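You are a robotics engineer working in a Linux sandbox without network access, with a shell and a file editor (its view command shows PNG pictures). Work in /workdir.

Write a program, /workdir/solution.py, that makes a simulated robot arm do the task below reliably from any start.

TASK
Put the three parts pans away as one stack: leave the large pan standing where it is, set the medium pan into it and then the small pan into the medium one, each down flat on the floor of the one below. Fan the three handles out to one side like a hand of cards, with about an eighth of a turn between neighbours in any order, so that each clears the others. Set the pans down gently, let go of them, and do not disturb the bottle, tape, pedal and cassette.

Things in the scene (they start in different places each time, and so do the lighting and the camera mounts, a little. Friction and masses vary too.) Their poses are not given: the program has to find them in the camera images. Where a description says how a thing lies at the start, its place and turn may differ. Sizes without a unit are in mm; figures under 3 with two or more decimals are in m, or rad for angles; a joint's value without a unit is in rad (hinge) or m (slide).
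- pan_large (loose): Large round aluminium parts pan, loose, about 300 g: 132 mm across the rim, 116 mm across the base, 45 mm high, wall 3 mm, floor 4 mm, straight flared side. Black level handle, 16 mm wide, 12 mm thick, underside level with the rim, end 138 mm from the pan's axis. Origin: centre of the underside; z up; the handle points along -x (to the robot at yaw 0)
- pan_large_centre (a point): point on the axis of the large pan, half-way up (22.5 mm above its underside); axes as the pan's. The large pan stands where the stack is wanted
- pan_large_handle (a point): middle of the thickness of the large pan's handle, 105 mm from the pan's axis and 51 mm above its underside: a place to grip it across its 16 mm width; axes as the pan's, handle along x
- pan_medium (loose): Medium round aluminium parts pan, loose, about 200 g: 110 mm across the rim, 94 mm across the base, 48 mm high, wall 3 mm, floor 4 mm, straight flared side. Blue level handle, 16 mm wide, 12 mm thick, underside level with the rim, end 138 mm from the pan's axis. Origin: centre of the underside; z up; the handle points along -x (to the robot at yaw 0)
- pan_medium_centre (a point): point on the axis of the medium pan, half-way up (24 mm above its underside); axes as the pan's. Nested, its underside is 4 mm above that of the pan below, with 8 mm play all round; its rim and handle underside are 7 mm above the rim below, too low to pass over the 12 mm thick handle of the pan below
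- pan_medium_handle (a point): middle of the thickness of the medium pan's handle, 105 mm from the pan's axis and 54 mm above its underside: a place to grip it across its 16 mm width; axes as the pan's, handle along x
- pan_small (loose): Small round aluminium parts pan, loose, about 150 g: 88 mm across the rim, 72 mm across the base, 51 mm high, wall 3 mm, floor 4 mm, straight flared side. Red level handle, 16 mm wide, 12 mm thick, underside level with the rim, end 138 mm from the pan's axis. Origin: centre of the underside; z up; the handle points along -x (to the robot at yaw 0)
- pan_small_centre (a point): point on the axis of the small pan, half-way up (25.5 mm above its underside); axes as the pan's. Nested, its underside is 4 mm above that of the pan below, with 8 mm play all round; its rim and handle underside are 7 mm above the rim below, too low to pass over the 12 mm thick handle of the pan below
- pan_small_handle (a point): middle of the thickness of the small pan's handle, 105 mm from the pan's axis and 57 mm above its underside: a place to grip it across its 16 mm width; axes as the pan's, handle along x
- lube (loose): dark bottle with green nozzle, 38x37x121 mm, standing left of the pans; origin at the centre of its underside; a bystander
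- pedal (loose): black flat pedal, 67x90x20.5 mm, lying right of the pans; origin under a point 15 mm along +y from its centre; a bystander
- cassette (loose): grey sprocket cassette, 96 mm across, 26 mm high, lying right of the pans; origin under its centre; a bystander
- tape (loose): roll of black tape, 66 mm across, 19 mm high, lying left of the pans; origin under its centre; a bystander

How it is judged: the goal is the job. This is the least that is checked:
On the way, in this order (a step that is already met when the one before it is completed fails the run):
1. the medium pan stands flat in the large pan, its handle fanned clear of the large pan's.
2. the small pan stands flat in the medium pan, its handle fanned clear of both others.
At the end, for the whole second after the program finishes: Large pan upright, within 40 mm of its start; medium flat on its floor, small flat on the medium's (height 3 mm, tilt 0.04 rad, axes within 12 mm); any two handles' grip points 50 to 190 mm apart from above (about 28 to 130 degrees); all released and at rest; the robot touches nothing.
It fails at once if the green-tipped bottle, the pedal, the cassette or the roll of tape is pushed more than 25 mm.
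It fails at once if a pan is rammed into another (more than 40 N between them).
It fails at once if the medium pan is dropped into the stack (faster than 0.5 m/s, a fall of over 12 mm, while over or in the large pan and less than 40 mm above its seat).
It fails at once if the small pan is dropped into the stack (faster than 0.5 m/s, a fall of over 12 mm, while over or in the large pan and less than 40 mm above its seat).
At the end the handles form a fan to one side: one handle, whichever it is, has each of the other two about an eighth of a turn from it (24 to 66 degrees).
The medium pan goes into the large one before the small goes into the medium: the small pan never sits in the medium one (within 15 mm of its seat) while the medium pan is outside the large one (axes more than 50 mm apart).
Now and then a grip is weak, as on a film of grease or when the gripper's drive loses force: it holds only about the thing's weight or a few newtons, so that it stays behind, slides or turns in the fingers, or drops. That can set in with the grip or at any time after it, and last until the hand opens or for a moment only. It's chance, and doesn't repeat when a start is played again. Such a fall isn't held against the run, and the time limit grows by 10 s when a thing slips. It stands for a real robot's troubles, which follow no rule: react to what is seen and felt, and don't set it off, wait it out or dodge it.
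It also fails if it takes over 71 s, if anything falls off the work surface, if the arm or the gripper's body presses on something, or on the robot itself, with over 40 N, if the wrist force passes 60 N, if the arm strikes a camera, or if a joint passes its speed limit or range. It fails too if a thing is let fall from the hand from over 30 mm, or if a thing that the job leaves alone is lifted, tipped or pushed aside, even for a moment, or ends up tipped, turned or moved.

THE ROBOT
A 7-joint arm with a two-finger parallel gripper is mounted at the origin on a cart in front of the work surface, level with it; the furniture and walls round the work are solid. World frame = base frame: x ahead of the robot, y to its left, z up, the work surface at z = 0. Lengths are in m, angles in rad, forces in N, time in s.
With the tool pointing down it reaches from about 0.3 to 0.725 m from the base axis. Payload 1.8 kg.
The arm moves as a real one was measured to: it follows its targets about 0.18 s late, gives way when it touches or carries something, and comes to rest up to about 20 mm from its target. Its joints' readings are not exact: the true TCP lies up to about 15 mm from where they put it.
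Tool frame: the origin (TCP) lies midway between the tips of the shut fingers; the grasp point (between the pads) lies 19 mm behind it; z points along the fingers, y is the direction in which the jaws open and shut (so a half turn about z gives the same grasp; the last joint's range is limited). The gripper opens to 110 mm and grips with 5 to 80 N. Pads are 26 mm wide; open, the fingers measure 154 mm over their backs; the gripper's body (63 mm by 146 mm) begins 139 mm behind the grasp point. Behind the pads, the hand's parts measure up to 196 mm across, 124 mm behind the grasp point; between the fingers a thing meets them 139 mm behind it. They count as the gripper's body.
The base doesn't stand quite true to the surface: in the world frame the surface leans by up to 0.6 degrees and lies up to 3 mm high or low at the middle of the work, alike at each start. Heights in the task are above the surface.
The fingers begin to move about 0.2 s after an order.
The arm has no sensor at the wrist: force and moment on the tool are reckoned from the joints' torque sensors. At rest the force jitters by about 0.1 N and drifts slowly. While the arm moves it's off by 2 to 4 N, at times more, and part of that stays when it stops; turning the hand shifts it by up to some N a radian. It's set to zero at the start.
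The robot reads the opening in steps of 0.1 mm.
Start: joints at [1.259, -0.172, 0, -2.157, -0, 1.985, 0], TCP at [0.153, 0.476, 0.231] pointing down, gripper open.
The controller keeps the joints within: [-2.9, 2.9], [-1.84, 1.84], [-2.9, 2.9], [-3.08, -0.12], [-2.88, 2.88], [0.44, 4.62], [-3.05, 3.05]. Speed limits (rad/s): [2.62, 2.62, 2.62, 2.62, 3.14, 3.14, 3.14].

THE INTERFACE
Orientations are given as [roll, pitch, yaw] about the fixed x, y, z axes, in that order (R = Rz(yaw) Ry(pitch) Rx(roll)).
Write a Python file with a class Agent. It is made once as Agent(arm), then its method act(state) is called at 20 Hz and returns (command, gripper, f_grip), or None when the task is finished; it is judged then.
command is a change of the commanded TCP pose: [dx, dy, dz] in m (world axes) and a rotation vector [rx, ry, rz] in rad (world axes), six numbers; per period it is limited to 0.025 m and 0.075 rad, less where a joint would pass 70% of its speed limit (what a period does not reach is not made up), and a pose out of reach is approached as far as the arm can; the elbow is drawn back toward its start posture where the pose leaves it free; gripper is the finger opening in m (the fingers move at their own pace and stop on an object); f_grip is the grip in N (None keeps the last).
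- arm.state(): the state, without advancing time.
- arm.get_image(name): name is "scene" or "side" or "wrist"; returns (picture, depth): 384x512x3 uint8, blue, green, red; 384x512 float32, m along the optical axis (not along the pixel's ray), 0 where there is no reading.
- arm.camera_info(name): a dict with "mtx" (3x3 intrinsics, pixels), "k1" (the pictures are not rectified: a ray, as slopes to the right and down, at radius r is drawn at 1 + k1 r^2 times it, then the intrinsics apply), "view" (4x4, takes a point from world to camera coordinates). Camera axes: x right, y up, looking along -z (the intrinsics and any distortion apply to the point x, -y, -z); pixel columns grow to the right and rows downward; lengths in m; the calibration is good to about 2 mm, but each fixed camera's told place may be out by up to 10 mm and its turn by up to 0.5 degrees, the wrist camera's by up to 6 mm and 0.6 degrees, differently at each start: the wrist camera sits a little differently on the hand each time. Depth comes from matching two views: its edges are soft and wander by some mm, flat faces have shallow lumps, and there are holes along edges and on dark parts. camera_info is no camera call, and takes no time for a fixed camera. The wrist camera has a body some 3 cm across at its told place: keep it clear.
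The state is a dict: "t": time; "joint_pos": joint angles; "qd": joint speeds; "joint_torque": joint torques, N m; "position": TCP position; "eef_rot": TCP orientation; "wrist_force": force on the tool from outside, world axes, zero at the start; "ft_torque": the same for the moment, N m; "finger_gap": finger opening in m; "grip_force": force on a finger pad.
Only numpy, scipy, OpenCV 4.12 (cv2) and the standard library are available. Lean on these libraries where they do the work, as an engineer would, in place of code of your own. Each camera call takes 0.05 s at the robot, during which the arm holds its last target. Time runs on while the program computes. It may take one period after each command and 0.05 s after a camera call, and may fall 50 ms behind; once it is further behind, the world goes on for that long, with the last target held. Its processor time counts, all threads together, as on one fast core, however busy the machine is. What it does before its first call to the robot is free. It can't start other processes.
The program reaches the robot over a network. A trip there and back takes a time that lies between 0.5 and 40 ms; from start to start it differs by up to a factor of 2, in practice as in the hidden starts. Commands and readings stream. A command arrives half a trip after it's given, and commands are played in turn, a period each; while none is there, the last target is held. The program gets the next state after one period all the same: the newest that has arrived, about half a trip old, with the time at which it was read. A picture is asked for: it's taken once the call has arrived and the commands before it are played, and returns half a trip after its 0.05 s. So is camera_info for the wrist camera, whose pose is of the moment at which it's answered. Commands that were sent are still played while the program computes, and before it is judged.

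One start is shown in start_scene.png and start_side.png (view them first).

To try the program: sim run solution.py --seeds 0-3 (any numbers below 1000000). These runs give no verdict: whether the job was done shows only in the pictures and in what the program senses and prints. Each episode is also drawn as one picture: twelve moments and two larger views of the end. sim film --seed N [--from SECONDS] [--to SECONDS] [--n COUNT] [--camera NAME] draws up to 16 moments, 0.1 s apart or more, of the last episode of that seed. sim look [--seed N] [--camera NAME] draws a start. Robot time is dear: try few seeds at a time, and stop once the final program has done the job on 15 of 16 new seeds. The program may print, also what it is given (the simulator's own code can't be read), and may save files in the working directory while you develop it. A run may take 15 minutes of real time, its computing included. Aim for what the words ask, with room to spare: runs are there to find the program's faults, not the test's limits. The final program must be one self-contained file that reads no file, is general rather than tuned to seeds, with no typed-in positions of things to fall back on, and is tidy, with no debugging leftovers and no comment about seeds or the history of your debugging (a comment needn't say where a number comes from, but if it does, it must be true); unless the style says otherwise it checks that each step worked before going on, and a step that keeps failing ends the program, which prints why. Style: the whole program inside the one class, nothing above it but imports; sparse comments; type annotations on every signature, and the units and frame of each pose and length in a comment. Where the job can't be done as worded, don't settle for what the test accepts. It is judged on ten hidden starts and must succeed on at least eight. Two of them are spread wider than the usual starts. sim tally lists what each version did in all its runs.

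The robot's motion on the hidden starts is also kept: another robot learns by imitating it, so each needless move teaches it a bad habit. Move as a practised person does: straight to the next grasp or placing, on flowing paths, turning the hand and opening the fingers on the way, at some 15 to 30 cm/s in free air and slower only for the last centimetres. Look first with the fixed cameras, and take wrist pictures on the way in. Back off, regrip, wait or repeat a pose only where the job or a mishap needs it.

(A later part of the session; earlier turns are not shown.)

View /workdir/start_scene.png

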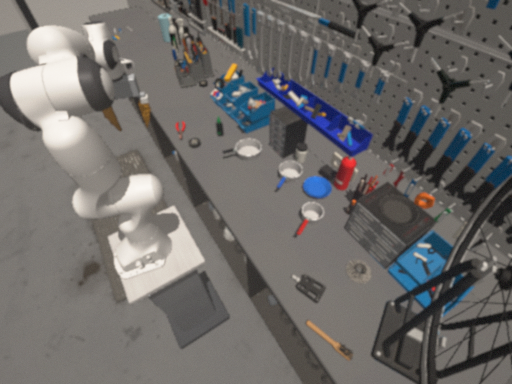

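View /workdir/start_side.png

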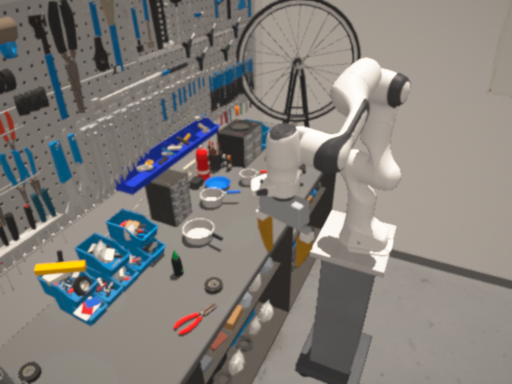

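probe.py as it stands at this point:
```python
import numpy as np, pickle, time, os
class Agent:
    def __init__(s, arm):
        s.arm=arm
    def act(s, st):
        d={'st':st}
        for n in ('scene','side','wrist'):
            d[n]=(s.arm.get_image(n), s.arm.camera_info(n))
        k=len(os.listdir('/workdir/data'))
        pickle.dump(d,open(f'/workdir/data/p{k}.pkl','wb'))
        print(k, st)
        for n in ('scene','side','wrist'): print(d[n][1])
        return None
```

```bash
cd /workdir; cat > solution.py <<'E'
from collections import deque
from types import SimpleNamespace
from typing import Any, Generator, Optional

import cv2
import numpy as np
from scipy.optimize import least_squares
from scipy.spatial import cKDTree
from scipy.spatial.transform import Rotation


class Agent:
    """Nests the medium and the small pan in the large one, handles fanned.

    Lengths are in m, angles in rad, times in s, forces in N. A "pose" is a 4x4 matrix and a
    "place" is [x, y, z, roll, pitch, yaw]; both are in the world frame unless said otherwise.
    Pan frame: origin under the centre, z up, handle along -x. Hand frame: the tool frame
    turned half about its x axis, so that z is up and x points at the held pan.
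    The job is a generator that yields once per control period.
    """

    # rim radius, base radius, height (m, pan frame)
    PANS = {"large": (0.066, 0.058, 0.045), "medium": (0.055, 0.047, 0.048), "small": (0.044, 0.036, 0.051)}
    BELOW = {"medium": "large", "small": "medium"}
    SEAT = {"large": 0.0, "medium": 0.004, "small": 0.008}  # m above the surface, once stacked
    FLOOR, WALL, HANDLE_THICKNESS, HANDLE_END = 0.004, 0.003, 0.012, 0.138  # m, pan frame
    GRIP_RADIUS = 0.092  # m from the pan's axis, along the handle
    GRIP_DEPTH = 0.018  # m, fingertips below the middle of the handle
    TIP_CORNER = np.array([0.0115, 0.0, 0.0])  # m, hand frame: between the tips' camera-side corners
    APPROACH = 0.075  # m along the hand's z, where the descent onto a handle begins
    CARRY = 0.085  # m, a carried pan's underside above the surface
    SEARCH = 0.19  # m, TCP above the surface when looking for a lost pan
    OPEN, EMPTY = 0.046, 0.007  # m of finger gap: round a handle; nothing held below this
    GRIP, LIGHT_GRIP = 70.0, 5.0  # N
    SPEED, CREEP, TURN = 0.27, 0.025, 0.9  # m/s, m/s, rad/s
    FAN = np.pi / 4  # rad between neighbouring handles
    PERIOD = 0.05  # s
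    LAGS = np.linspace(0.12, 0.32, 5)  # s, the arm follows the mean of the targets this old
    TRIES = 4

    def __init__(self, arm: Any) -> None:
        self.arm = arm
        self.outlines = {name: self.outline(name) for name in self.PANS}
        self.pans: dict[str, np.ndarray] = {}  # poses, world frame
        self.seen: set[str] = set()  # pans that the wrist camera has located
        self.in_hand = np.eye(4)  # pose of the held pan, hand frame
        self.table = 0.0  # m, world z of the surface under the hand
        self.opening, self.force = 0.11, self.GRIP
        self.strokes: list[tuple] = []
        self.clock, self.pace = 0.0, self.PERIOD
        self.drift = np.zeros(6)  # place of the hand less its delayed target
        self.touching = False
        self.targets: deque = deque(maxlen=12)
        self.job = self.stack_pans()

    def act(self, state: dict) -> Optional[tuple[np.ndarray, float, float]]:
        self.state = state
        if not self.targets:
            self.origin = self.hand_place(state)
            self.targets.append((state["t"], self.origin.copy()))
        try:
            next(self.job)
        except StopIteration:
            return None
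        except RuntimeError as reason:
            print(f"Giving up: {reason}")
            return None
        return self.servo(), self.opening, self.force

    # ---- The job ----

    def stack_pans(self) -> Generator:
        self.survey()
        self.calibrate_wrist_camera()
        for name in self.BELOW:
            for _ in range(self.TRIES):
                trouble = (yield from self.pick(name)) or (yield from self.nest(name))
                if not trouble:
                    break
                print(f"{self.state['t']:.1f} s: the {name} pan {trouble}")
                yield from self.search(name)
                if not self.seat_fault(name):
                    break
            else:
                raise RuntimeError(f"the {name} pan is not nested after {self.TRIES} tries")
            offset, tilt, height, fan = self.seating(name)
            print(f"{self.state['t']:.1f} s: {name} pan nested, {offset * 1e3:.1f} mm off centre, tilt {tilt:.3f} rad, "
                  f"{height * 1e3:+.1f} mm from its seat, handle gaps {np.degrees(fan).round()} degrees")
        yield from self.finish_strokes(-0.25)

    def pick(self, name: str) -> Generator[None, None, Optional[str]]:
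        """Reaches for the pan's handle and grips it; returns what went wrong, if anything."""
        self.opening, self.force = self.OPEN, self.GRIP
        self.travel(self.grasp_place(name, self.APPROACH))
        yield from self.wait_until_near(0.07)
        found = yield from self.aim(name, self.APPROACH)
        yield from self.finish_strokes(0.3)
        if not found:
            found = yield from self.aim(name, self.APPROACH)
        if not found:
            return "is not where it was expected"
        self.stroke(self.grasp_place(name) - self.goal(), 0.85)
        yield from self.wait(0.25)
        yield from self.aim(name, 0.0)
        yield from self.finish_strokes()
        deadline = self.clock + 0.8
        while self.clock < deadline and np.abs(self.lag()[:3]).max() > 0.007:
            yield
        self.opening = 0.0
        deadline = self.clock + 0.9
        while self.clock < deadline and self.state["grip_force"] < 0.8 * self.GRIP:
            self.touching = self.state["grip_force"] > 1.0
            yield
        self.touching = False
        if not self.EMPTY < self.state["finger_gap"] < 0.022:
            return "was missed by the fingers"
        self.in_hand = np.linalg.inv(self.pose(self.hand_place(self.state))) @ self.pans[name]
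        self.in_hand[1, 3] = 0.0
        return None

    def aim(self, name: str, standoff: float) -> Generator[None, None, bool]:
        """Takes a wrist picture in passing and bends the path to standoff m above the grasp."""
        view = yield from self.look()
        found = self.locate(name, view)
        if found:
            self.stroke(self.grasp_place(name, standoff) - self.goal(), 0.45)
        return found

    def nest(self, name: str) -> Generator[None, None, Optional[str]]:
        """Puts the held pan into the stack and checks it; returns what went wrong, if anything."""
        self.fan_side = self.choose_fan(name)
        for _ in range(self.TRIES):
            outcome = (yield from self.carry(name)) or (yield from self.lower(name))
            if outcome is None:
                yield from self.release()
                view = yield from self.look()
                if not self.locate(name, view):
                    return "is not to be seen in the stack"
                yield
                self.locate_stack(name, view)
                return self.seat_fault(name)
            print(f"{self.state['t']:.1f} s: the {name} pan {outcome}")
            self.halt()
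            if outcome == "slipped" and not (yield from self.level_in_hand(name)):
                break
        yield from self.put_down(name)
        return "has to be gripped anew"

    def carry(self, name: str) -> Generator[None, None, Optional[str]]:
        """Lifts the pan and brings it over the stack, watching both on the way."""
        height = self.CARRY - self.SEAT[name]
        self.travel(self.seat_place(name, height), name)
        marks = [mark for mark in (0.075, *np.arange(0.13, 1.0, 0.12)) if mark < self.distance_left() - 0.03]
        first_look = self.clock + 0.55
        while self.time_left() > 0.3:
            if self.state["finger_gap"] < self.EMPTY:
                return "slipped"
            passed = bool(marks) and self.distance_left() < marks[-1]
            if passed or self.clock > first_look or self.state["grip_force"] < 0.5 * self.GRIP:
                first_look = np.inf
                marks = [mark for mark in marks if mark < self.distance_left()]
                if not (yield from self.watch(name, height)):
                    return "slipped"
            yield
        return None

    def watch(self, name: str, height: float) -> Generator[None, None, bool]:
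        """Checks the held pan in a wrist picture and bends the path to height m above its seat."""
        view = yield from self.look()
        expected = view.hand @ self.in_hand
        pose = self.fit(name, view, expected[None])
        if pose is None or self.angle_between(pose, expected) > 0.08:
            return False
        self.in_hand = np.linalg.inv(view.hand) @ pose
        self.pans[name] = pose
        if self.distance_left() < 0.2:
            yield
            self.locate(self.BELOW[name], self.without(name, view), standing=True)
        self.stroke(self.seat_place(name, height) - self.goal(), 0.45)
        return True

    def lower(self, name: str) -> Generator[None, None, Optional[str]]:
        """Lowers the pan until the floor below takes its weight."""
        slow_from = 0.010  # m above the seat
        self.stroke(self.seat_place(name, slow_from) - self.goal(), 0.95)
        creep_at = self.clock + 0.7
        looks = [self.clock + 0.75, self.clock + 0.4]
        forces = deque([self.state["wrist_force"][2]], maxlen=10)
        overrun = 0.025  # m of slow travel on offer
        while True:
            if self.state["finger_gap"] < self.EMPTY:
                return "slipped"
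            if looks and self.clock >= looks[-1]:
                looks.pop()
                if not (yield from self.watch(name, slow_from)):
                    return "slipped"
            if not looks and self.clock >= creep_at:
                self.stroke(np.array([0, 0, -overrun, 0, 0, 0]), overrun / self.CREEP + 0.2, ramp=0.2)
                creep_at = np.inf
            above = self.hand_place(self.state)[2] - self.seat_place(name, 0.0)[2]
            push = self.state["wrist_force"][2] - np.median(forces)
            self.touching = above < 0.004
            if above > 0.004:
                forces.append(self.state["wrist_force"][2])
            if above > 0.006 and push > 6.0:
                self.touching = False
                return "met resistance above its seat"
            if above <= 0.006 and (push > 2.5 or above < -0.004 or self.time_left() <= 0):
                self.halt()
                self.origin[2] = max(self.origin[2], self.hand_place(self.state)[2] - 0.003)
                return None
            if self.time_left() < -0.5:
                return "stopped short of its seat"
            yield

    def release(self) -> Generator:
        """Opens the fingers and starts the hand up and off the handle."""
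        self.opening = self.OPEN
        deadline = self.clock + 1.0
        while self.state["finger_gap"] < 0.02:
            if self.clock > deadline:
                raise RuntimeError("the fingers do not open")
            yield
        self.touching = False
        self.stroke(np.r_[self.APPROACH * self.pose(self.goal())[:3, 2], 0, 0, 0], 0.7)
        yield from self.wait(0.2)

    # ---- Mishaps ----

    def level_in_hand(self, name: str) -> Generator[None, None, bool]:
        """Turns the hand to level a pan that tipped a little; tells whether the pan followed."""
        yield from self.wait(0.2)
        if not (yield from self.find_in_hand(name)):
            return False
        pan = self.pans[name]
        lowest = self.apply(pan, self.outlines[name].floor)[:, 2].min() - self.table
        if self.angle_between(self.in_hand, np.eye(4)) > 0.5 or lowest < 0.015:
            return False
        before = self.in_hand
        level = self.place(self.pose(self.place(pan) * [1, 1, 1, 0, 0, 1]) @ np.linalg.inv(before))
        self.stroke(np.r_[0, 0, 0, (level - self.goal())[3:]], 0.7)
        yield from self.finish_strokes(-0.15)
        return (yield from self.find_in_hand(name)) and self.angle_between(self.in_hand, before) < 0.05

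    def find_in_hand(self, name: str) -> Generator[None, None, bool]:
        """Measures a pan that may have turned or slid between the pads."""
        if self.state["finger_gap"] < self.EMPTY:
            return False
        view = yield from self.look()
        pad = np.array([0, 0, self.GRIP_DEPTH])  # m, hand frame
        grip = self.pose(np.array([self.GRIP_RADIUS, 0, -self.PANS[name][2] - self.HANDLE_THICKNESS / 2, 0, 0, 0]))
        swings = [np.r_[pad + [x, 0, z], 0, pitch, 0] for pitch in np.arange(-0.5, 1.6, 0.04)
                  for x in np.arange(-0.01, 0.041, 0.005) for z in np.arange(-0.018, 0.007, 0.006)]
        pose = self.fit(name, view, view.hand @ self.pose(np.array(swings)) @ grip)
        if pose is None:
            return False
        self.pans[name], self.in_hand = pose, np.linalg.inv(view.hand) @ pose
        return True

    def put_down(self, name: str) -> Generator:
        """Lowers a badly held pan, letting it pivot flat between the pads, and lets go."""
        self.halt()
        if self.state["finger_gap"] > self.EMPTY:
            pan = self.place(self.pans[name])
            ahead = np.array([self.PANS[name][1], 0, 0])  # m, pan frame: the edge that it pivots on
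            flat = self.pose(np.r_[self.apply(self.pans[name], ahead)[:2], self.table, 0, 0, pan[5]])
            handle = np.array([-self.in_hand[0, 3], 0, 0])
            handle[0] = np.clip((np.linalg.inv(self.in_hand) @ [0, 0, self.GRIP_DEPTH, 1])[0], -0.13, -0.08)
            handle[2] = self.PANS[name][2] + self.HANDLE_THICKNESS / 2 - self.GRIP_DEPTH
            move = np.r_[self.apply(flat, handle - ahead), 0, 0, self.goal()[5]] - self.goal()
            self.stroke(move, 0.4 + np.linalg.norm(move[:3]) / 0.09, ramp=0.4)
            free = self.state["wrist_force"][2]
            while self.time_left() > -0.2 and self.state["finger_gap"] > self.EMPTY:
                push = self.state["wrist_force"][2] - free
                if push > 2.5:
                    self.force = self.LIGHT_GRIP
                if push > 8.0:
                    break
                yield
            self.halt()
            self.origin[2] = max(self.origin[2], self.hand_place(self.state)[2] - 0.003)
        yield from self.release()

    def search(self, name: str) -> Generator:
        """Finds a pan again after a mishap, in whatever attitude it lies, and its neighbours too."""
        self.opening = self.OPEN
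        for camera in (None, "scene", "side"):
            if camera:
                score, pose = self.detect(camera)[0][name]
                if score < 0.15:
                    continue
                self.pans[name] = pose
            spot = self.place(self.pans[name])
            yaw = self.goal()[5]
            self.travel(np.r_[spot[:2] - 0.03 * np.array([np.cos(yaw), np.sin(yaw)]), self.table + self.SEARCH, 0, 0, yaw])
            yield from self.finish_strokes(-0.1)
            view = yield from self.look()
            pose = self.fit(name, view, self.guesses_from_handle(name, view), starts=4)
            if pose is None:
                continue
            self.pans[name] = pose
            self.seen.add(name)
            self.locate_stack(name, view)
            if self.angle_between(pose, np.eye(4)) > 1.1:
                raise RuntimeError(f"the {name} pan has fallen over and cannot be gripped from above")
            return
        raise RuntimeError(f"the {name} pan is lost from sight")

    # ---- Where to go ----

    def grasp_place(self, name: str, standoff: float = 0.0) -> np.ndarray:
        """Place of the hand on the pan's handle, drawn back standoff m along the hand's z."""
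        pan = self.place(self.pans[name])
        point = self.apply(self.pans[name], np.array([-self.GRIP_RADIUS, 0, self.PANS[name][2] + self.HANDLE_THICKNESS / 2]))
        bearing = np.arctan2(point[1], point[0])
        turn = np.r_[np.clip(pan[3:5], [-0.6, -0.4], [0.6, 0.5]), bearing + self.wrap(pan[5] - bearing)]
        tip = point + (standoff - self.GRIP_DEPTH) * Rotation.from_euler("xyz", turn).apply([0, 0, 1])
        tip[2] = max(tip[2], self.table + 0.004 + self.OPEN / 2 * abs(np.sin(turn[0])))
        return np.r_[tip, turn]

    def seat_place(self, name: str, height: float) -> np.ndarray:
        """Place of the hand that holds the pan height m above its seat, handle fanned."""
        below = self.pans[self.BELOW[name]]
        neighbour, side = self.fan_side
        yaw = self.place(self.pans[neighbour])[5] + side * self.FAN
        seat = np.r_[below[:2, 3], below[2, 3] + self.FLOOR + height, 0, 0, yaw]
        hand = self.place(self.pose(seat) @ np.linalg.inv(self.in_hand))
        bearing = np.arctan2(hand[1], hand[0])
        hand[5] = bearing + self.wrap(hand[5] - bearing)
        return hand

    def choose_fan(self, name: str) -> tuple[str, float]:
        """Tells which handle this pan's goes beside, and on which side (+1 or -1 about z)."""
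        large, medium, small = (self.place(self.pans[pan])[5] for pan in self.PANS)
        if name == "small":
            side = np.sign(self.wrap(medium - large))
            outer = self.fan_cost(medium + side * self.FAN, small, False)
            return ("medium", side) if outer < self.fan_cost(large - side * self.FAN, small, False) else ("large", -side)
        costs = {side: self.fan_cost(large + side * self.FAN, medium, True)
                 + min(self.fan_cost(large + step * side * self.FAN, small, False) for step in (-1, 2))
                 for side in (-1.0, 1.0)}
        return "large", min(costs, key=costs.get)

    def fan_cost(self, yaw: float, yaw_now: float, small_in_way: bool) -> float:
        """Weighs a pan's yaw in the stack by the turn it takes, the reach and the room round the hand."""
        centre = self.pans["large"][:2, 3]  # m, world frame
        handle = centre - np.outer([self.GRIP_RADIUS, self.HANDLE_END], [np.cos(yaw), np.sin(yaw)])
        reach = np.linalg.norm(handle[0])
        cramped = max(0.0, reach - 0.69) + max(0.0, 0.34 - reach)
        cramped += max(0.0, 0.065 - self.clearance(handle, 0.03).min())
        cramped += max(0.0, 0.125 - self.clearance(handle[:1], 0.15).min())
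        if small_in_way:
            small = self.apply(self.pans["small"], np.vstack([self.outlines["small"].rim, self.outlines["small"].handle]))
            cramped += max(0.0, 0.06 - cKDTree(small[:, :2]).query(handle)[0].min())
        sideways = self.wrap(yaw - np.arctan2(centre[1], centre[0]))
        return 0.5 * abs(self.wrap(yaw - yaw_now)) + 0.5 * sideways ** 2 + 150 * cramped

    def clearance(self, points: np.ndarray, height: float) -> np.ndarray:
        """Level distance (m) from world xy points to bystanders and clutter over height m tall."""
        tall = self.clutter[self.clutter[:, 2] > height, :2]
        return cKDTree(tall, balanced_tree=False).query(points)[0] if len(tall) else np.ones(points.shape[:-1])

    def seating(self, name: str) -> tuple[float, float, float, np.ndarray]:
        """Offset from the pan below (m), tilt (rad), height over the seat (m), gaps in the fan (rad)."""
        pan, below = self.pans[name], self.pans[self.BELOW[name]]
        stacked = list(self.PANS)[:list(self.PANS).index(name) + 1]
        yaws = np.array([self.place(self.pans[each])[5] for each in stacked])
        offset = (np.linalg.inv(below) @ pan)[:3, 3]
        return (float(np.linalg.norm(offset[:2])), self.angle_between(pan, below), float(offset[2] - self.FLOOR),
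                np.diff(np.sort(self.wrap(yaws - yaws[0]))))

    def seat_fault(self, name: str) -> Optional[str]:
        offset, tilt, height, fan = self.seating(name)
        if offset > 0.011 or tilt > 0.04 or abs(height) > 0.004:
            return f"is not flat on its seat ({offset * 1e3:.0f} mm off, tilt {tilt:.3f} rad, {height * 1e3:.0f} mm high)"
        if np.abs(fan - self.FAN).max() > 0.25:
            return "has its handle out of the fan"
        return None

    # ---- Motion: the path is a sum of smooth strokes that overlap in time ----

    def stroke(self, move: np.ndarray, duration: float, delay: float = 0.0, ramp: Optional[float] = None,
               bow: Optional[np.ndarray] = None) -> None:
        """Adds a change of place; bow (m, world xy) is how far its middle swings aside."""
        bulge = np.zeros(6) if bow is None else np.r_[bow, 0, 0, 0, 0]
        self.strokes.append((self.clock + delay, duration, ramp or duration / 2, move, bulge))

    def travel(self, end: np.ndarray, held: Optional[str] = None) -> None:
        """Starts a move to a place: up first if that is higher, and round anything tall."""
        start = self.goal()
        move = end - start
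        delay = 0.0
        if move[2] > 0.03:
            self.stroke(move * [0, 0, 1, 0, 0, 0], max(0.7, 2 * move[2] / self.SPEED))
            start[2], move[2], delay = end[2], 0.0, 0.3
        share = np.linspace(0, 1, 15)[:, None]
        length = np.linalg.norm(move[:3])
        bows = np.outer(np.arange(-0.12, 0.121, 0.01), [-move[1], move[0]]) / max(length, 0.2)
        line = start + share * move
        tips = line[:, :2] + bows[:, None] * np.sin(np.pi * share)
        if held:
            body = tips + self.GRIP_RADIUS * np.c_[np.cos(line[:, 5]), np.sin(line[:, 5])]
            room = self.clearance(body, self.CARRY - 0.02) - self.PANS[held][0] - 0.035
        else:
            room = self.clearance(tips, min(start[2], end[2]) - 0.03) - 0.07
        room = np.minimum(room, np.linalg.norm(tips, axis=-1) - 0.33)
        bow = bows[np.argmin(np.linalg.norm(bows, axis=1) + np.maximum(-room, 0).sum(axis=1))]
        cruise = max(np.hypot(length, 2.5 * np.linalg.norm(bow)) / self.SPEED, np.abs(move[3:]).max() / self.TURN, 0.2)
        self.stroke(move, cruise + 0.55, delay, 0.55, bow)

    def reference(self, time: float) -> np.ndarray:
        """The planned place of the hand at a time on the path's clock."""
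        place = self.origin.copy()
        for start, duration, ramp, move, bulge in self.strokes:
            since = np.clip(time - start, 0, duration) - np.array([0, duration - ramp])
            phase = np.clip(since / ramp, 0, 1)
            run = ramp * (phase ** 3 - phase ** 4 / 2) + np.maximum(since - ramp, 0)
            share = (run[0] - run[1]) / (duration - ramp)
            place += share * move + np.sin(np.pi * share) * bulge
        return place

    def goal(self) -> np.ndarray:
        return self.origin + sum(stroke[3] for stroke in self.strokes)

    def lag(self) -> np.ndarray:
        return self.goal() - self.hand_place(self.state)

    def distance_left(self) -> float:
        return float(np.linalg.norm(self.lag()[:2]))

    def time_left(self) -> float:
        """Seconds until the path ends, not counting small corrections; negative afterwards."""
        ends = [start + duration for start, duration, _, move, _ in self.strokes
                if duration > 0.5 or np.abs(move[:3]).max() > 0.012]
        return max(ends, default=-np.inf) - self.clock

    def halt(self) -> None:
        self.origin, self.strokes = self.reference(self.clock), []

    def wait(self, duration: float) -> Generator:
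        end = self.clock + duration - 1e-6
        while self.clock < end:
            yield

    def finish_strokes(self, early: float = 0.0) -> Generator:
        while self.time_left() > early + 1e-6:
            yield

    def wait_until_near(self, distance: float) -> Generator:
        while self.distance_left() > distance and self.time_left() > 0.3:
            yield

    def servo(self) -> np.ndarray:
        """The next command: the path, plus what the arm has lately fallen short of its targets."""
        times, targets = (np.array(column) for column in zip(*self.targets))
        if not self.touching:
            due = [np.interp(self.state["t"] - self.LAGS, times, axis).mean() for axis in targets.T]
            error = self.hand_place(self.state) - due
            error[3:] = self.wrap(error[3:])
            limit = np.array([0.03, 0.03, 0.03, 0.08, 0.08, 0.15])
            self.drift = np.clip(self.drift + 0.25 * (error - self.drift), -limit, limit)
        self.clock += self.pace
        self.pace = self.PERIOD
        step = self.reference(self.clock) - self.drift - targets[-1]
        step /= max(1.0, np.linalg.norm(step[:3]) / 0.0245, np.linalg.norm(step[3:]) / 0.07)
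        target = targets[-1] + step
        self.targets.append((self.state["t"], target))
        turn = Rotation.from_euler("xyz", target[3:]) * Rotation.from_euler("xyz", targets[-1, 3:]).inv()
        return np.r_[step[:3], turn.as_rotvec()]

    # ---- Fixed cameras ----

    def survey(self) -> None:
        """Finds the pans roughly, and everything else that stands on the surface."""
        found, points = self.detect("scene")
        if min(score for score, _ in found.values()) < 0.35:
            other = self.detect("side")[0]
            found = {name: max(found[name], other[name], key=lambda match: match[0]) for name in found}
        keep = (points[:, 2] > 0.03) & (points[:, 2] < 0.3) & (np.linalg.norm(points[:, :2], axis=1) > 0.3)
        keep &= np.linalg.norm(points[:, :2] - self.origin[:2], axis=1) > 0.16
        points = points[keep]
        for name, (score, pose) in found.items():
            if score < 0.15:
                raise RuntimeError(f"the fixed cameras do not show the {name} pan")
            self.pans[name] = pose
            own = self.apply(pose, np.vstack([self.outlines[name].rim, self.outlines[name].handle]))
            points = points[(cKDTree(own[:, :2]).query(points[:, :2])[0] > 0.035) | (points[:, 2] > 0.075)]
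        self.clutter = np.unique(points.round(2), axis=0)  # m, world frame

    def detect(self, camera: str) -> tuple[dict[str, tuple[float, np.ndarray]], np.ndarray]:
        """Matches rim and handle of each standing pan: scores and poses, and the world points seen."""
        image, depth = self.arm.get_image(camera)
        info = self.arm.camera_info(camera)
        eye = np.linalg.inv(info["view"])
        points = self.apply(eye, self.rays(info, depth.shape) * depth[..., None])
        bench = (depth > 0) & (np.abs(points[..., 2]) < 0.04) & (points[..., 0] > 0.3)
        bench &= np.linalg.norm(points[..., :2], axis=-1) < 0.8
        plane = self.fit_plane(points[bench][::5])
        # Scaling each ray so that the surface comes to z = 0 takes out the camera's depth bias.
        scale = eye[2, 3] / (eye[2, 3] - points[..., :2] @ plane[:2] - plane[2])
        points = eye[:3, 3] + (points - eye[:3, 3]) * scale[..., None]
        height = np.where(depth > 0, points[..., 2], -1).astype(np.float32)
        height = np.where(depth > 0, height, cv2.dilate(height, np.ones((3, 3), np.uint8)))
        raised = np.clip((height - 0.015) / 0.018, 0, 1)
        blue, green, red = cv2.split(image.astype(np.float32))
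        value = np.maximum(np.maximum(blue, green), red) + 1
        saturation = 1 - (np.minimum(np.minimum(blue, green), red) + 1) / value
        shade = value / np.median(value[bench])
        low = raised * (height < 0.08)
        metal = low * (saturation < 0.25) * np.clip((shade - 0.7) / 0.4, 0, 1)
        paint = {"large": (0.95 - shade) / 0.3 * (saturation < 0.4),
                 "medium": (blue - red) / value / 0.35, "small": (red - blue) / value / 0.35}

        cell = 0.003  # m, of a top view at rim height
        xs, ys = np.mgrid[0.2:0.85:cell, -0.65:0.65:cell]
        rim_map, handle_map = (self.project(np.dstack([xs, ys, np.full_like(xs, z)]), info["view"], info)[0]
                               .astype(np.float32) for z in (0.048, 0.057))
        metal, raised = (cv2.remap(layer.astype(np.float32), rim_map, None, cv2.INTER_LINEAR) for layer in (metal, raised))
        radii = np.hypot(*np.mgrid[-30:31, -30:31]) * cell
        yaws = np.radians(np.arange(-180, 180, 2))
        found = {}
        for name, (radius, _, _) in self.PANS.items():
            ring = ((radii >= radius - 0.005) & (radii < radius)).astype(np.float32)
            beside = ((radii >= radius + 0.01) & (radii < radius + 0.018)).astype(np.float32)
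            inside = (radii < radius / 2).astype(np.float32)
            rims = cv2.filter2D(metal, -1, ring / ring.sum())
            rims -= cv2.filter2D(raised, -1, beside / beside.sum() + inside / inside.sum()) / 2
            colour = cv2.remap((low * np.clip(paint[name], 0, 1)).astype(np.float32), handle_map, None, cv2.INTER_LINEAR)
            spokes = -np.linspace(radius + 0.015, 0.13, 12) / cell * np.array([np.sin(yaws), np.cos(yaws)])[..., None]
            matches = []
            for _ in range(5):
                row, column = np.unravel_index(rims.argmax(), rims.shape)
                handles = cv2.remap(colour, np.float32(column + spokes[0]), np.float32(row + spokes[1]), cv2.INTER_LINEAR)
                handles = np.mean([np.roll(handles.mean(axis=1), shift) for shift in range(-2, 3)], axis=0)
                x, y = xs[row, column], ys[row, column]
                matches.append((float(rims[row, column] * handles.max()),
                                self.pose(np.array([x, y, 0, 0, 0, yaws[handles.argmax()]]))))
                cv2.circle(rims, (int(column), int(row)), int(0.06 / cell), -1.0, -1)
            found[name] = max(matches, key=lambda match: match[0])
        return found, points[depth > 0]

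    # ---- Wrist camera ----

    def calibrate_wrist_camera(self) -> None:
        """Fixes the camera's pose in the hand frame by the two fingertips in its picture."""
        image, depth = self.arm.get_image("wrist")
        self.lens = self.arm.camera_info("wrist")
        state = self.arm.state()
        self.mount = np.linalg.inv(self.lens["view"] @ self.pose(self.hand_place(state)))
        rays = self.rays(self.lens, depth.shape)
        self.wrist_rays = np.ascontiguousarray(rays[::2, ::2])
        _, labels, stats, _ = cv2.connectedComponentsWithStats(self.colours(image)["fingers"].astype(np.uint8))
        fingers = 1 + np.argsort(stats[1:, cv2.CC_STAT_AREA])[-2:]
        if len(fingers) < 2:
            return
        tips = []
        for finger in sorted(fingers, key=lambda label: stats[label, cv2.CC_STAT_LEFT]):
            top = stats[finger, cv2.CC_STAT_TOP]
            tips.append(self.mount[:3, :3] @ rays[top:top + 2][labels[top:top + 2] == finger].mean(axis=0))
        span = np.array([0, state["finger_gap"], 0])  # m, hand frame
        left, right = np.linalg.lstsq(np.c_[tips[0], -tips[1]], span, rcond=None)[0]
        position = self.TIP_CORNER - (left * tips[0] + right * tips[1]) / 2
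        if np.linalg.norm(position - self.mount[:3, 3]) < 0.015:
            self.mount[:3, 3] = position

    def look(self) -> Generator[None, None, SimpleNamespace]:
        """Takes a wrist picture on the move; longer steps round the call make up for its hold."""
        self.pace = 1.6 * self.PERIOD
        yield
        before = self.state
        image, depth = self.arm.get_image("wrist")
        self.state = after = self.arm.state()
        self.targets.append((after["t"] - self.PERIOD, self.targets[-1][1]))
        self.pace = 1.6 * self.PERIOD
        return self.make_view(image, depth, before, after)

    def make_view(self, image: np.ndarray, depth: np.ndarray, before: dict, after: dict) -> SimpleNamespace:
        """World points of a wrist picture at half size, with the poses of hand, camera and surface."""
        start, end = self.hand_place(before), self.hand_place(after)
        share = np.clip((after["t"] - self.PERIOD - before["t"]) / max(after["t"] - before["t"], 1e-3), 0, 1)
        hand = self.pose(start + share * (end - start))
        eye = hand @ self.mount
        filled = np.where(depth > 0, depth, np.float32(9))
        kernel = np.ones((3, 3), np.uint8)
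        steady = (depth > 0) & (cv2.dilate(depth, kernel) - cv2.erode(filled, kernel) < 0.012)
        colours = self.colours(np.ascontiguousarray(image[::2, ::2]))
        valid = steady[::2, ::2] & ~colours["fingers"]
        points = self.apply(eye, self.wrist_rays * depth[::2, ::2, None])
        bench = points[valid & (np.abs(points[..., 2] - self.table) < 0.025)][::15]
        plane = self.fit_plane(bench) if len(bench) > 200 else np.array([0, 0, self.table])
        if np.abs(plane[:2]).max() > 0.05:
            plane = np.array([0, 0, self.table])
        self.table = float(plane @ np.r_[hand[:2, 3], 1])
        return SimpleNamespace(hand=hand, eye=eye, points=points, valid=valid, colours=colours, plane=plane,
                               nearest=cv2.erode(filled, np.ones((5, 5), np.uint8)))

    def without(self, name: str, view: SimpleNamespace) -> SimpleNamespace:
        """The view less the points that lie on a pan whose pose is known."""
        local = self.apply(np.linalg.inv(self.pans[name]), view.points)
        radius, base, height = self.PANS[name]
        wall = base + (radius - base) * local[..., 2] / height  # m from the axis
        own = (np.hypot(local[..., 0], local[..., 1]) < wall + 0.003) & (local[..., 2] > 0)
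        return SimpleNamespace(**{**vars(view), "valid": view.valid & ~own})

    def locate(self, name: str, view: SimpleNamespace, standing: bool = False, reach: float = 0.009) -> bool:
        """Updates a pan's pose from a view; standing pins it level at its height in the stack."""
        guess = self.pans[name].copy()
        if standing or name not in self.seen:
            x, y, _, _, _, yaw = self.place(guess)
            z = view.plane @ [x, y, 1] + (self.SEAT[name] if standing else 0.0)
            guess = self.pose(np.array([x, y, z, view.plane[1], -view.plane[0], 0])) @ self.pose(np.array([0, 0, 0, 0, 0, yaw]))
        if name not in self.seen:
            reach = 0.042
        shifts = np.mgrid[-reach:reach + 1e-6:0.003, -reach:reach + 1e-6:0.003].reshape(2, -1).T
        guesses = np.repeat(guess[None], len(shifts), axis=0)
        guesses[:, :2, 3] += shifts[np.argsort(np.linalg.norm(shifts, axis=1))]
        pose = self.fit(name, view, guesses, standing)
        if pose is None:
            return False
        self.pans[name] = pose
        self.seen.add(name)
        return True

    def locate_stack(self, top: str, view: SimpleNamespace) -> None:
        """Updates the pans that are stacked before this one."""
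        while top in self.BELOW:
            view = self.without(top, view)
            top = self.BELOW[top]
            self.locate(top, view, standing=True, reach=0.018)

    def guesses_from_handle(self, name: str, view: SimpleNamespace) -> np.ndarray:
        """Poses of the pan rolled every way about each patch that looks like its handle."""
        radius, _, height = self.PANS[name]
        mask = cv2.morphologyEx((view.colours[name] & view.valid).astype(np.uint8), cv2.MORPH_CLOSE, np.ones((3, 3), np.uint8))
        count, labels = cv2.connectedComponents(mask)
        middle = (radius + 0.015 + self.HANDLE_END) / 2  # m from the axis to the painted part's middle
        turns = self.pose(np.array([[shift, 0, 0, roll, 0, 0] for shift in np.arange(-0.015, 0.016, 0.005)
                                    for roll in np.arange(-np.pi, np.pi, 0.07)]))
        to_pan = self.pose(np.array([middle, 0, -height - self.HANDLE_THICKNESS / 2, 0, 0, 0]))
        guesses = [self.pans[name][None]]
        for label in range(1, count):
            patch = view.points[(labels == label) & view.valid]
            if len(patch) < 40:
                continue
            centre = patch.mean(axis=0)
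            spread, axes = np.linalg.eigh(np.cov(patch.T))
            if not (0.008 ** 2 < spread[2] < 0.03 ** 2 and spread[1] < 0.008 ** 2):
                continue
            sight = (centre - view.eye[:3, 3]) / np.linalg.norm(centre - view.eye[:3, 3])
            for x, y, z in (axes[:, 2], -axes[:, 2]):
                along = np.r_[centre + 0.005 * sight, 0, -np.arcsin(z), np.arctan2(y, x)]
                guesses.append(self.pose(along) @ turns @ to_pan)
        return np.concatenate(guesses)

    def fit(self, name: str, view: SimpleNamespace, guesses: np.ndarray, standing: bool = False,
            starts: int = 1) -> Optional[np.ndarray]:
        """Refines the best of the guessed poses on the depth points; None if the view disagrees."""
        agree, against = self.support(name, view, guesses)
        best, best_score = None, 0.0
        for index in np.argsort(against - agree, kind="stable")[:starts]:
            pose = self.refine(name, view, guesses[index], standing)
            (agreed,), (refuted,) = self.support(name, view, pose[None])
            if agreed > (0.2 if standing else 0.3) and refuted < 0.15 * agreed and agreed - refuted > best_score:
                best, best_score = pose, agreed - refuted
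        return None if best is None else self.align_handle(name, view, best)

    def support(self, name: str, view: SimpleNamespace, poses: np.ndarray) -> tuple[np.ndarray, np.ndarray]:
        """Per pose, the share of the rim that the depth confirms, and the share that it sees through."""
        rim = self.outlines[name].rim @ poses[:, :3, :3].transpose(0, 2, 1) + poses[:, None, :3, 3]
        pixels, depth = self.project(rim, np.linalg.inv(view.eye), self.lens)
        size = np.array(view.nearest.shape[::-1])
        inside = ((pixels >= 0) & (pixels <= size - 1)).all(axis=-1)
        pixels = np.clip(pixels, 0, size - 1).round().astype(int)
        gap = view.nearest[pixels[..., 1], pixels[..., 0]] - depth
        inside &= gap < 5
        return (inside & (np.abs(gap) < 0.005)).mean(axis=1), (inside & (gap > 0.008)).mean(axis=1)

    def refine(self, name: str, view: SimpleNamespace, guess: np.ndarray, standing: bool) -> np.ndarray:
        """Least-squares fit of the pan's floor, wall and rim to the points near them."""
        radius, base, height = self.PANS[name]
        to_pan = np.linalg.inv(guess)
        points, eye = self.apply(to_pan, view.points[view.valid]), self.apply(to_pan, view.eye[:3, 3])
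        out = np.hypot(points[:, 0], points[:, 1])
        near = (points[:, 2] < height + 0.008) & (points[:, 2] > np.where(out < base - 0.008, -0.008, 0.012))
        points = points[near & (out < radius + 0.007)]
        if len(points) < 40:
            return guess
        points = points[::1 + len(points) // 900]
        flare = (radius - base) / height
        outward = points[:, :2] / np.maximum(np.hypot(points[:, 0], points[:, 1]), 1e-6)[:, None]
        outer_face = ((eye - points)[:, :2] * outward).sum(axis=1) > flare * (eye - points)[:, 2]
        foot = np.where(outer_face, base, base - self.WALL)

        def change(values: np.ndarray) -> np.ndarray:
            return self.pose(np.r_[values, np.zeros(6 - len(values))])

        def misfit(values: np.ndarray) -> np.ndarray:
            pose = change(values)
            x, y, z = ((points - pose[:3, 3]) @ pose[:3, :3]).T
            out = np.hypot(x, y)
            floor = np.hypot(z - self.FLOOR, np.maximum(out - base + self.WALL, 0))
            wall = np.hypot(out - foot - flare * z, np.maximum(z - height, 0))
            rim = np.hypot(z - height, np.maximum(np.abs(out - radius + 0.001) - 0.002, 0))
            return np.minimum(np.minimum(floor, wall), rim)

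        values = np.zeros(2 if standing else 5)
        for scale in (0.004, 0.0012):
            values = least_squares(misfit, values, loss="cauchy", f_scale=scale, max_nfev=7,
                                   x_scale=np.array([1, 1, 1, 20, 20])[:len(values)] * 0.005).x
        return guess @ change(values)

    def align_handle(self, name: str, view: SimpleNamespace, pose: np.ndarray) -> np.ndarray:
        """Turns the pose about its axis onto the handle, if that is in sight."""
        radius, _, height = self.PANS[name]
        x, y, z = self.apply(np.linalg.inv(pose), view.points[view.valid & view.colours[name]]).T
        out, turn = np.hypot(x, y), np.arctan2(-y, -x)
        handle = (out > radius + 0.022) & (out < self.HANDLE_END) & (np.abs(z - height - 0.01) < 0.006) & (np.abs(turn) < 0.45)
        if handle.sum() < 60:
            return pose
        return pose @ self.pose(np.array([0, 0, 0, 0, 0, np.median(turn[handle])]))

    # ---- Geometry ----

    def outline(self, name: str) -> SimpleNamespace:
        """Points (m, pan frame) round the rim, round the base and along the handle."""
        radius, base, height = self.PANS[name]
        angles = np.linspace(0, 2 * np.pi, 48, endpoint=False)
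        circle = np.c_[np.cos(angles), np.sin(angles), np.zeros(48)]
        return SimpleNamespace(rim=(radius - 0.001) * circle + [0, 0, height], floor=base * circle,
                               handle=np.linspace([-radius, 0, height], [-self.HANDLE_END, 0, height], 9))

    @staticmethod
    def colours(image: np.ndarray) -> dict[str, np.ndarray]:
        """Masks of the orange fingers and of each pan's handle colour."""
        hue, saturation, value = cv2.split(cv2.cvtColor(image, cv2.COLOR_BGR2HSV))
        vivid = (saturation > 130) & (value > 35)
        return {"fingers": vivid & (hue > 10) & (hue < 28), "large": ~vivid & (value < 90),
                "medium": vivid & (hue > 100) & (hue < 125), "small": vivid & ((hue < 8) | (hue > 172))}

    @staticmethod
    def fit_plane(points: np.ndarray) -> np.ndarray:
        """[a, b, c] of the surface z = a x + b y + c that most of the world points lie on."""
        terms = np.c_[points[:, :2], np.ones(len(points))]
        plane = np.array([0, 0, np.median(points[:, 2])])
        for tolerance in (0.012, 0.006, 0.003, 0.002):
            errors = np.abs(terms @ plane - points[:, 2])
            close = errors <= max(tolerance, np.median(errors))
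            plane = np.linalg.lstsq(terms[close], points[close, 2], rcond=None)[0]
        return plane

    @staticmethod
    def rays(info: dict, shape: tuple[int, int]) -> np.ndarray:
        """Per pixel, the point at 1 m depth in the camera frame."""
        right, down = cv2.initInverseRectificationMap(info["mtx"], np.array([info["k1"], 0, 0, 0]), np.eye(3), np.eye(3),
                                                      shape[::-1], cv2.CV_32FC1)
        return np.dstack([right, -down, -np.ones(shape)])

    @classmethod
    def project(cls, points: np.ndarray, to_camera: np.ndarray, info: dict) -> tuple[np.ndarray, np.ndarray]:
        """Pixels and depths (m) of world points."""
        local = cls.apply(to_camera, points)
        depth = np.maximum(-local[..., 2], 1e-3)
        right, down = local[..., 0] / depth, -local[..., 1] / depth
        stretch = 1 + info["k1"] * (right ** 2 + down ** 2)
        matrix = info["mtx"]
        return np.stack([matrix[0, 0] * right * stretch + matrix[0, 2], matrix[1, 1] * down * stretch + matrix[1, 2]], -1), depth

    def hand_place(self, state: dict) -> np.ndarray:
        """The measured place of the hand frame, its yaw unwrapped by the first and last joints."""
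        roll, pitch, yaw = state["eef_rot"]
        rough = state["joint_pos"][0] + state["joint_pos"][2] - state["joint_pos"][6]
        return np.r_[state["position"], self.wrap(roll - np.pi), pitch, rough + self.wrap(yaw - rough)]

    @staticmethod
    def pose(place: np.ndarray) -> np.ndarray:
        matrix = np.zeros(place.shape[:-1] + (4, 4))
        matrix[..., :3, :3] = Rotation.from_euler("xyz", place[..., 3:]).as_matrix()
        matrix[..., :3, 3], matrix[..., 3, 3] = place[..., :3], 1
        return matrix

    @staticmethod
    def place(pose: np.ndarray) -> np.ndarray:
        return np.r_[pose[:3, 3], Rotation.from_matrix(pose[:3, :3]).as_euler("xyz")]

    @staticmethod
    def apply(pose: np.ndarray, points: np.ndarray) -> np.ndarray:
        return (points.reshape(-1, 3) @ pose[:3, :3].T + pose[:3, 3]).reshape(points.shape)

    @staticmethod
    def angle_between(first: np.ndarray, second: np.ndarray) -> float:
        """Angle between the z axes of two poses."""
        return float(np.arccos(np.clip(first[:3, 2] @ second[:3, 2], -1, 1)))

    @staticmethod
    def wrap(angle: Any) -> Any:
        return (angle + np.pi) % (2 * np.pi) - np.pi
E
cat > off.py <<'E'
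import os; os.environ['OPENBLAS_NUM_THREADS']='1'
import pickle,time,numpy as np,cv2
from solution import Agent
np.set_printoptions(precision=1,suppress=True,linewidth=200)
class Arm:
    def __init__(s,d): s.d=d
    def get_image(s,n): return s.d[n][0]
    def camera_info(s,n): return s.d[n][1]
    def state(s): return s.d['st']
def mk(k):
    d=pickle.load(open(f'data/p{k}.pkl','rb')); a=Agent(Arm(d)); a.state=d['st']; a.origin=a.hand_place(d['st'])
    t=time.process_time(); a.survey(); t1=time.process_time(); a.calibrate_wrist_camera(); 
    print(k,'t',round(t1-t,3),round(time.process_time()-t1,3),'mount corr',(a.mount[:3,3]-[.081,.0163,.2198])*1e3,len(a.clutter),[ (a.place(p)*[1e3,1e3,0,0,0,57.3])[[0,1,5]] for p in a.pans.values()], a.choose_fan('medium'))
    return a
S=np.array([1e3]*3+[57.3]*3)
if __name__=='__main__':
  for k in range(6): mk(k)
  for k,f in((2,'0.322'),(0,'0.296')):
    a=mk(k); log,pics=pickle.load(open(f'data/e_{f}.pkl','rb'))
    held=False
    for tag,(im,d),info,t0,t1,t2 in pics[1:]:
        t=time.process_time(); v=a.make_view(im,d,t0,t1); ta=time.process_time()-t
        if held: a.pans['medium']=v.hand@a.in_hand
        t=time.process_time(); ok=a.locate('medium',v); tb=time.process_time()-t
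        a.in_hand=np.linalg.inv(v.hand)@a.pans['medium']
        if tag=='closed': held=True
        if tag=='touch': held=False
        t=time.process_time(); ok2=a.locate('large',a.without('medium',v),True); tc=time.process_time()-t
        print(f'{tag:7s}',np.array([ta,tb,tc])*1e3,round(a.table*1e3,1),ok,a.place(a.in_hand if held else a.pans['medium'])*S,np.ravel(a.support('medium',v,a.pans['medium'][None]))*100,ok2,a.place(a.pans['large'])*S if ok2 else '',np.ravel(a.support('large',v,a.pans['large'][None]))*100)
    print(a.seating('medium'))
    t=time.process_time();a.pans['medium'][0,3]+=.1;g=a.guesses_from_handle('medium',v);p=a.fit('medium',v,g,starts=4);print(len(g),a.place(p)*S,time.process_time()-t)
E
python3 off.py
```

```text
0 t 0.141 0.036 mount corr [-0.2 -4.9 -6.2] 13167 [array([512., 352.,  42.]), array([ 596., -296.,  -28.]), array([590.,  94., -10.])] ('large', -1.0)
1 t 0.13 0.032 mount corr [-2.6 -1.  -6.8] 12834 [array([584., 307.,  10.]), array([ 611., -224.,  -40.]), array([590., -29.,   0.])] ('large', -1.0)
2 t 0.128 0.032 mount corr [ 0.6  0.4 -6.3] 13260 [array([ 545., -305.,  -46.]), array([578., 322.,   8.]), array([614., -38., -46.])] ('large', 1.0)
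3 t 0.125 0.032 mount corr [ 1.7  0.7 -3.8] 12761 [array([584.,  19., -10.]), array([563., 421., -20.]), array([ 620., -254.,  -40.])] ('large', 1.0)
4 t 0.127 0.032 mount corr [-6.9  0.9 -2.7] 14150 [array([ 482., -254.,   -8.]), array([656.,  28., -20.]), array([542., 259., -34.])] ('large', 1.0)
5 t 0.127 0.033 mount corr [-3.9 -1.1 -1. ] 12847 [array([581.,  70., -44.]), array([623., 256., -40.]), array([ 596., -284.,  -22.])] ('large', 1.0)
2 t 0.13 0.032 mount corr [ 0.6  0.4 -6.3] 13260 [array([ 545., -305.,  -46.]), array([578., 322.,   8.]), array([614., -38., -46.])] ('large', 1.0)
mv      [ 3.1 11.9  4.4] -5.9 False [578. 322.   0.   0.   0.   8.] [ 2.1 12.5] False  [0. 0.]
mv      [ 2.8 12.4  4.5] -5.9 True [593.6 314.6  -1.7   0.3  -1.3   9.4] [31.2  0. ] False  [0. 0.]
mv      [ 3.  10.   4.5] -5.7 True [592.7 313.6  -2.5  -0.3  -1.4   9.6] [45.8  0. ] False  [0. 0.]
hover   [2.9 8.3 4.3] -5.7 True [591.8 312.7  -3.4  -0.4  -1.1   9.9] [64.6  0. ] False  [0. 0.]
mv      [3.1 9.2 4.4] -4.8 True [590.7 312.9  -2.6  -0.6  -0.8  10. ] [66.7  0. ] False  [0. 0.]
down    [2.8 8.8 4.1] -5.2 True [588.2 315.4  -3.4  -0.4  -0.9  10.1] [60.4  0. ] False  [0. 0.]
closed  [2.8 9.4 4.4] -5.3 True [ 95.6  -0.8 -35.7   0.3  -1.7   0.8] [62.5  0. ] False  [0. 0.]
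lifted  [2.9 9.2 4.3] -5.5 True [ 92.2  -0.8 -41.9   0.5   1.9   0.7] [62.5  0. ] False  [0. 0.]
mv      [ 3.  10.3  4.4] -5.9 True [ 92.4  -0.8 -41.9   0.3   1.9   0.8] [62.5  0. ] False  [0. 0.]
mv      [2.7 8.7 9.4] -5.8 True [ 92.6  -0.7 -41.9   0.4   1.7   0.8] [64.6  0. ] True [ 555.7 -312.3   -1.9   -0.6   -1.1  -45. ] [25.  0.]
mv      [2.8 9.4 7.2] -5.4 True [ 92.6  -0.8 -41.9   0.5   1.8   0.7] [62.5  0. ] True [ 552.6 -315.    -3.2   -0.8   -1.   -45. ] [29.2  0. ]
over    [2.9 9.4 2.2] -5.0 True [ 92.4  -0.7 -41.9   0.5   1.7   0.7] [62.5  0. ] False  [0. 0.]
in      [ 2.7 10.1  6.9] -4.9 True [ 92.5  -0.7 -42.    0.5   1.7   0.8] [62.5  0. ] False  [14.6  0. ]
touch   [ 2.8 10.7  6.9] -5.0 True [ 562.2 -309.4    6.6   -0.    -9.4   -0.5] [62.5  0. ] True [ 551.1 -311.6   -4.9   -0.9   -0.7  -43.9] [56.2  0. ]
rel     [2.7 9.6 6.4] -4.8 True [ 558.  -310.    -0.7   -1.1    0.1   -1.9] [54.2  0. ] True [ 551.5 -311.1   -4.5   -0.8   -0.8  -44. ] [54.2  0. ]
end     [2.8 9.1 6.2] -5.0 True [ 557.3 -313.2   -1.1   -1.2    0.2   -1.9] [70.8  0. ] True [ 550.6 -314.7   -5.    -1.1   -0.8  -44.2] [70.8  0. ]
(0.006916189063876396, 0.003890728140044304, -3.672632384086466e-05, array([0.7]))
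1261 [ 557.3 -313.2   -1.1   -1.2    0.1   -1.9] 0.03938785300000003
0 t 0.139 0.034 mount corr [-0.2 -4.9 -6.2] 13167 [array([512., 352.,  42.]), array([ 596., -296.,  -28.]), array([590.,  94., -10.])] ('large', -1.0)
mv      [3.4 3.8 8. ] -6.1 False [ 596. -296.    0.    0.    0.  -28.] [0. 0.] False  [0. 0.]
mv      [2.9 3.6 4.3] -6.0 False [ 596. -296.    0.    0.    0.  -28.] [0. 0.] False  [0. 0.]
mv      [ 2.8 11.5  4.3] -5.7 False [ 596. -296.    0.    0.    0.  -28.] [12.5 20.8] False  [0. 0.]
hover   [ 2.9 11.2  4.2] -4.9 True [ 596.3 -306.4   -3.4   -1.4   -0.7  -27. ] [75.  0.] False  [0. 0.]
mv      [2.9 9.2 4.4] -5.2 True [ 596.  -306.2   -3.7   -1.5   -0.6  -26.9] [72.9  0. ] False  [0. 0.]
down    [3.  9.6 4.3] -4.7 True [ 596.9 -301.9   -3.5   -1.2   -0.6  -26.8] [62.5  0. ] False  [0. 0.]
closed  [3.3 9.5 4.4] -4.8 True [ 96.7  -2.4 -37.6  -1.5  -1.7   0.2] [62.5  0. ] False  [0. 0.]
lifted  [ 2.8 10.   4.5] -4.9 True [ 94.6  -1.1 -41.6  -0.7   0.4   0.4] [60.4  0. ] False  [0. 0.]
mv      [2.9 8.6 9. ] -5.7 True [ 94.4  -1.1 -41.6  -0.8   0.6   0.4] [62.5  0. ] False  [6.2 8.3]
mv      [ 2.9  7.5 10.1] -5.4 True [ 94.6  -1.  -41.7  -0.6   0.7   0.4] [62.5  0. ] True [523.3 355.6  -5.1  -1.5  -0.7  42. ] [58.3  0. ]
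mv      [2.6 8.9 6.2] -5.5 True [ 94.5  -1.  -41.6  -0.7   0.6   0.4] [60.4  0. ] True [524.9 356.8  -3.7  -1.2  -0.7  42. ] [45.8  0. ]
over    [2.5 7.3 2.3] -5.3 True [ 94.5  -1.1 -41.6  -0.6   0.7   0.4] [60.4  0. ] False  [0. 0.]
in      [2.7 9.2 6.7] -5.2 True [ 94.6  -1.2 -41.5  -0.8   0.5   0.4] [60.4  0. ] True [523.4 359.2  -2.8  -1.   -0.9  41.1] [27.1  0. ]
touch   [2.9 9.1 7. ] -5.3 True [527.4 354.7   4.   -0.6  -5.4  -3.5] [62.5  0. ] True [522.1 360.5  -3.2  -0.9  -0.9  40.9] [45.8  0. ]
rel     [3.1 9.9 7.4] -5.2 True [526.3 355.3   0.9   0.1  -1.4  -5. ] [58.3  0. ] True [521.7 360.8  -3.2  -0.9  -0.9  40.9] [50.  0.]
end     [ 2.8 10.3  7.6] -5.1 True [529.5 353.5   1.    0.2  -1.4  -5.1] [70.8  0. ] True [525.2 358.8  -3.1  -1.   -0.9  40.8] [56.2  0. ]
(0.006896597589965348, 0.00455235248930106, 4.856858472628185e-05, array([0.8]))
1261 [529.4 353.5   1.1   0.1  -1.3  -5.1] 0.04140439200000001
```

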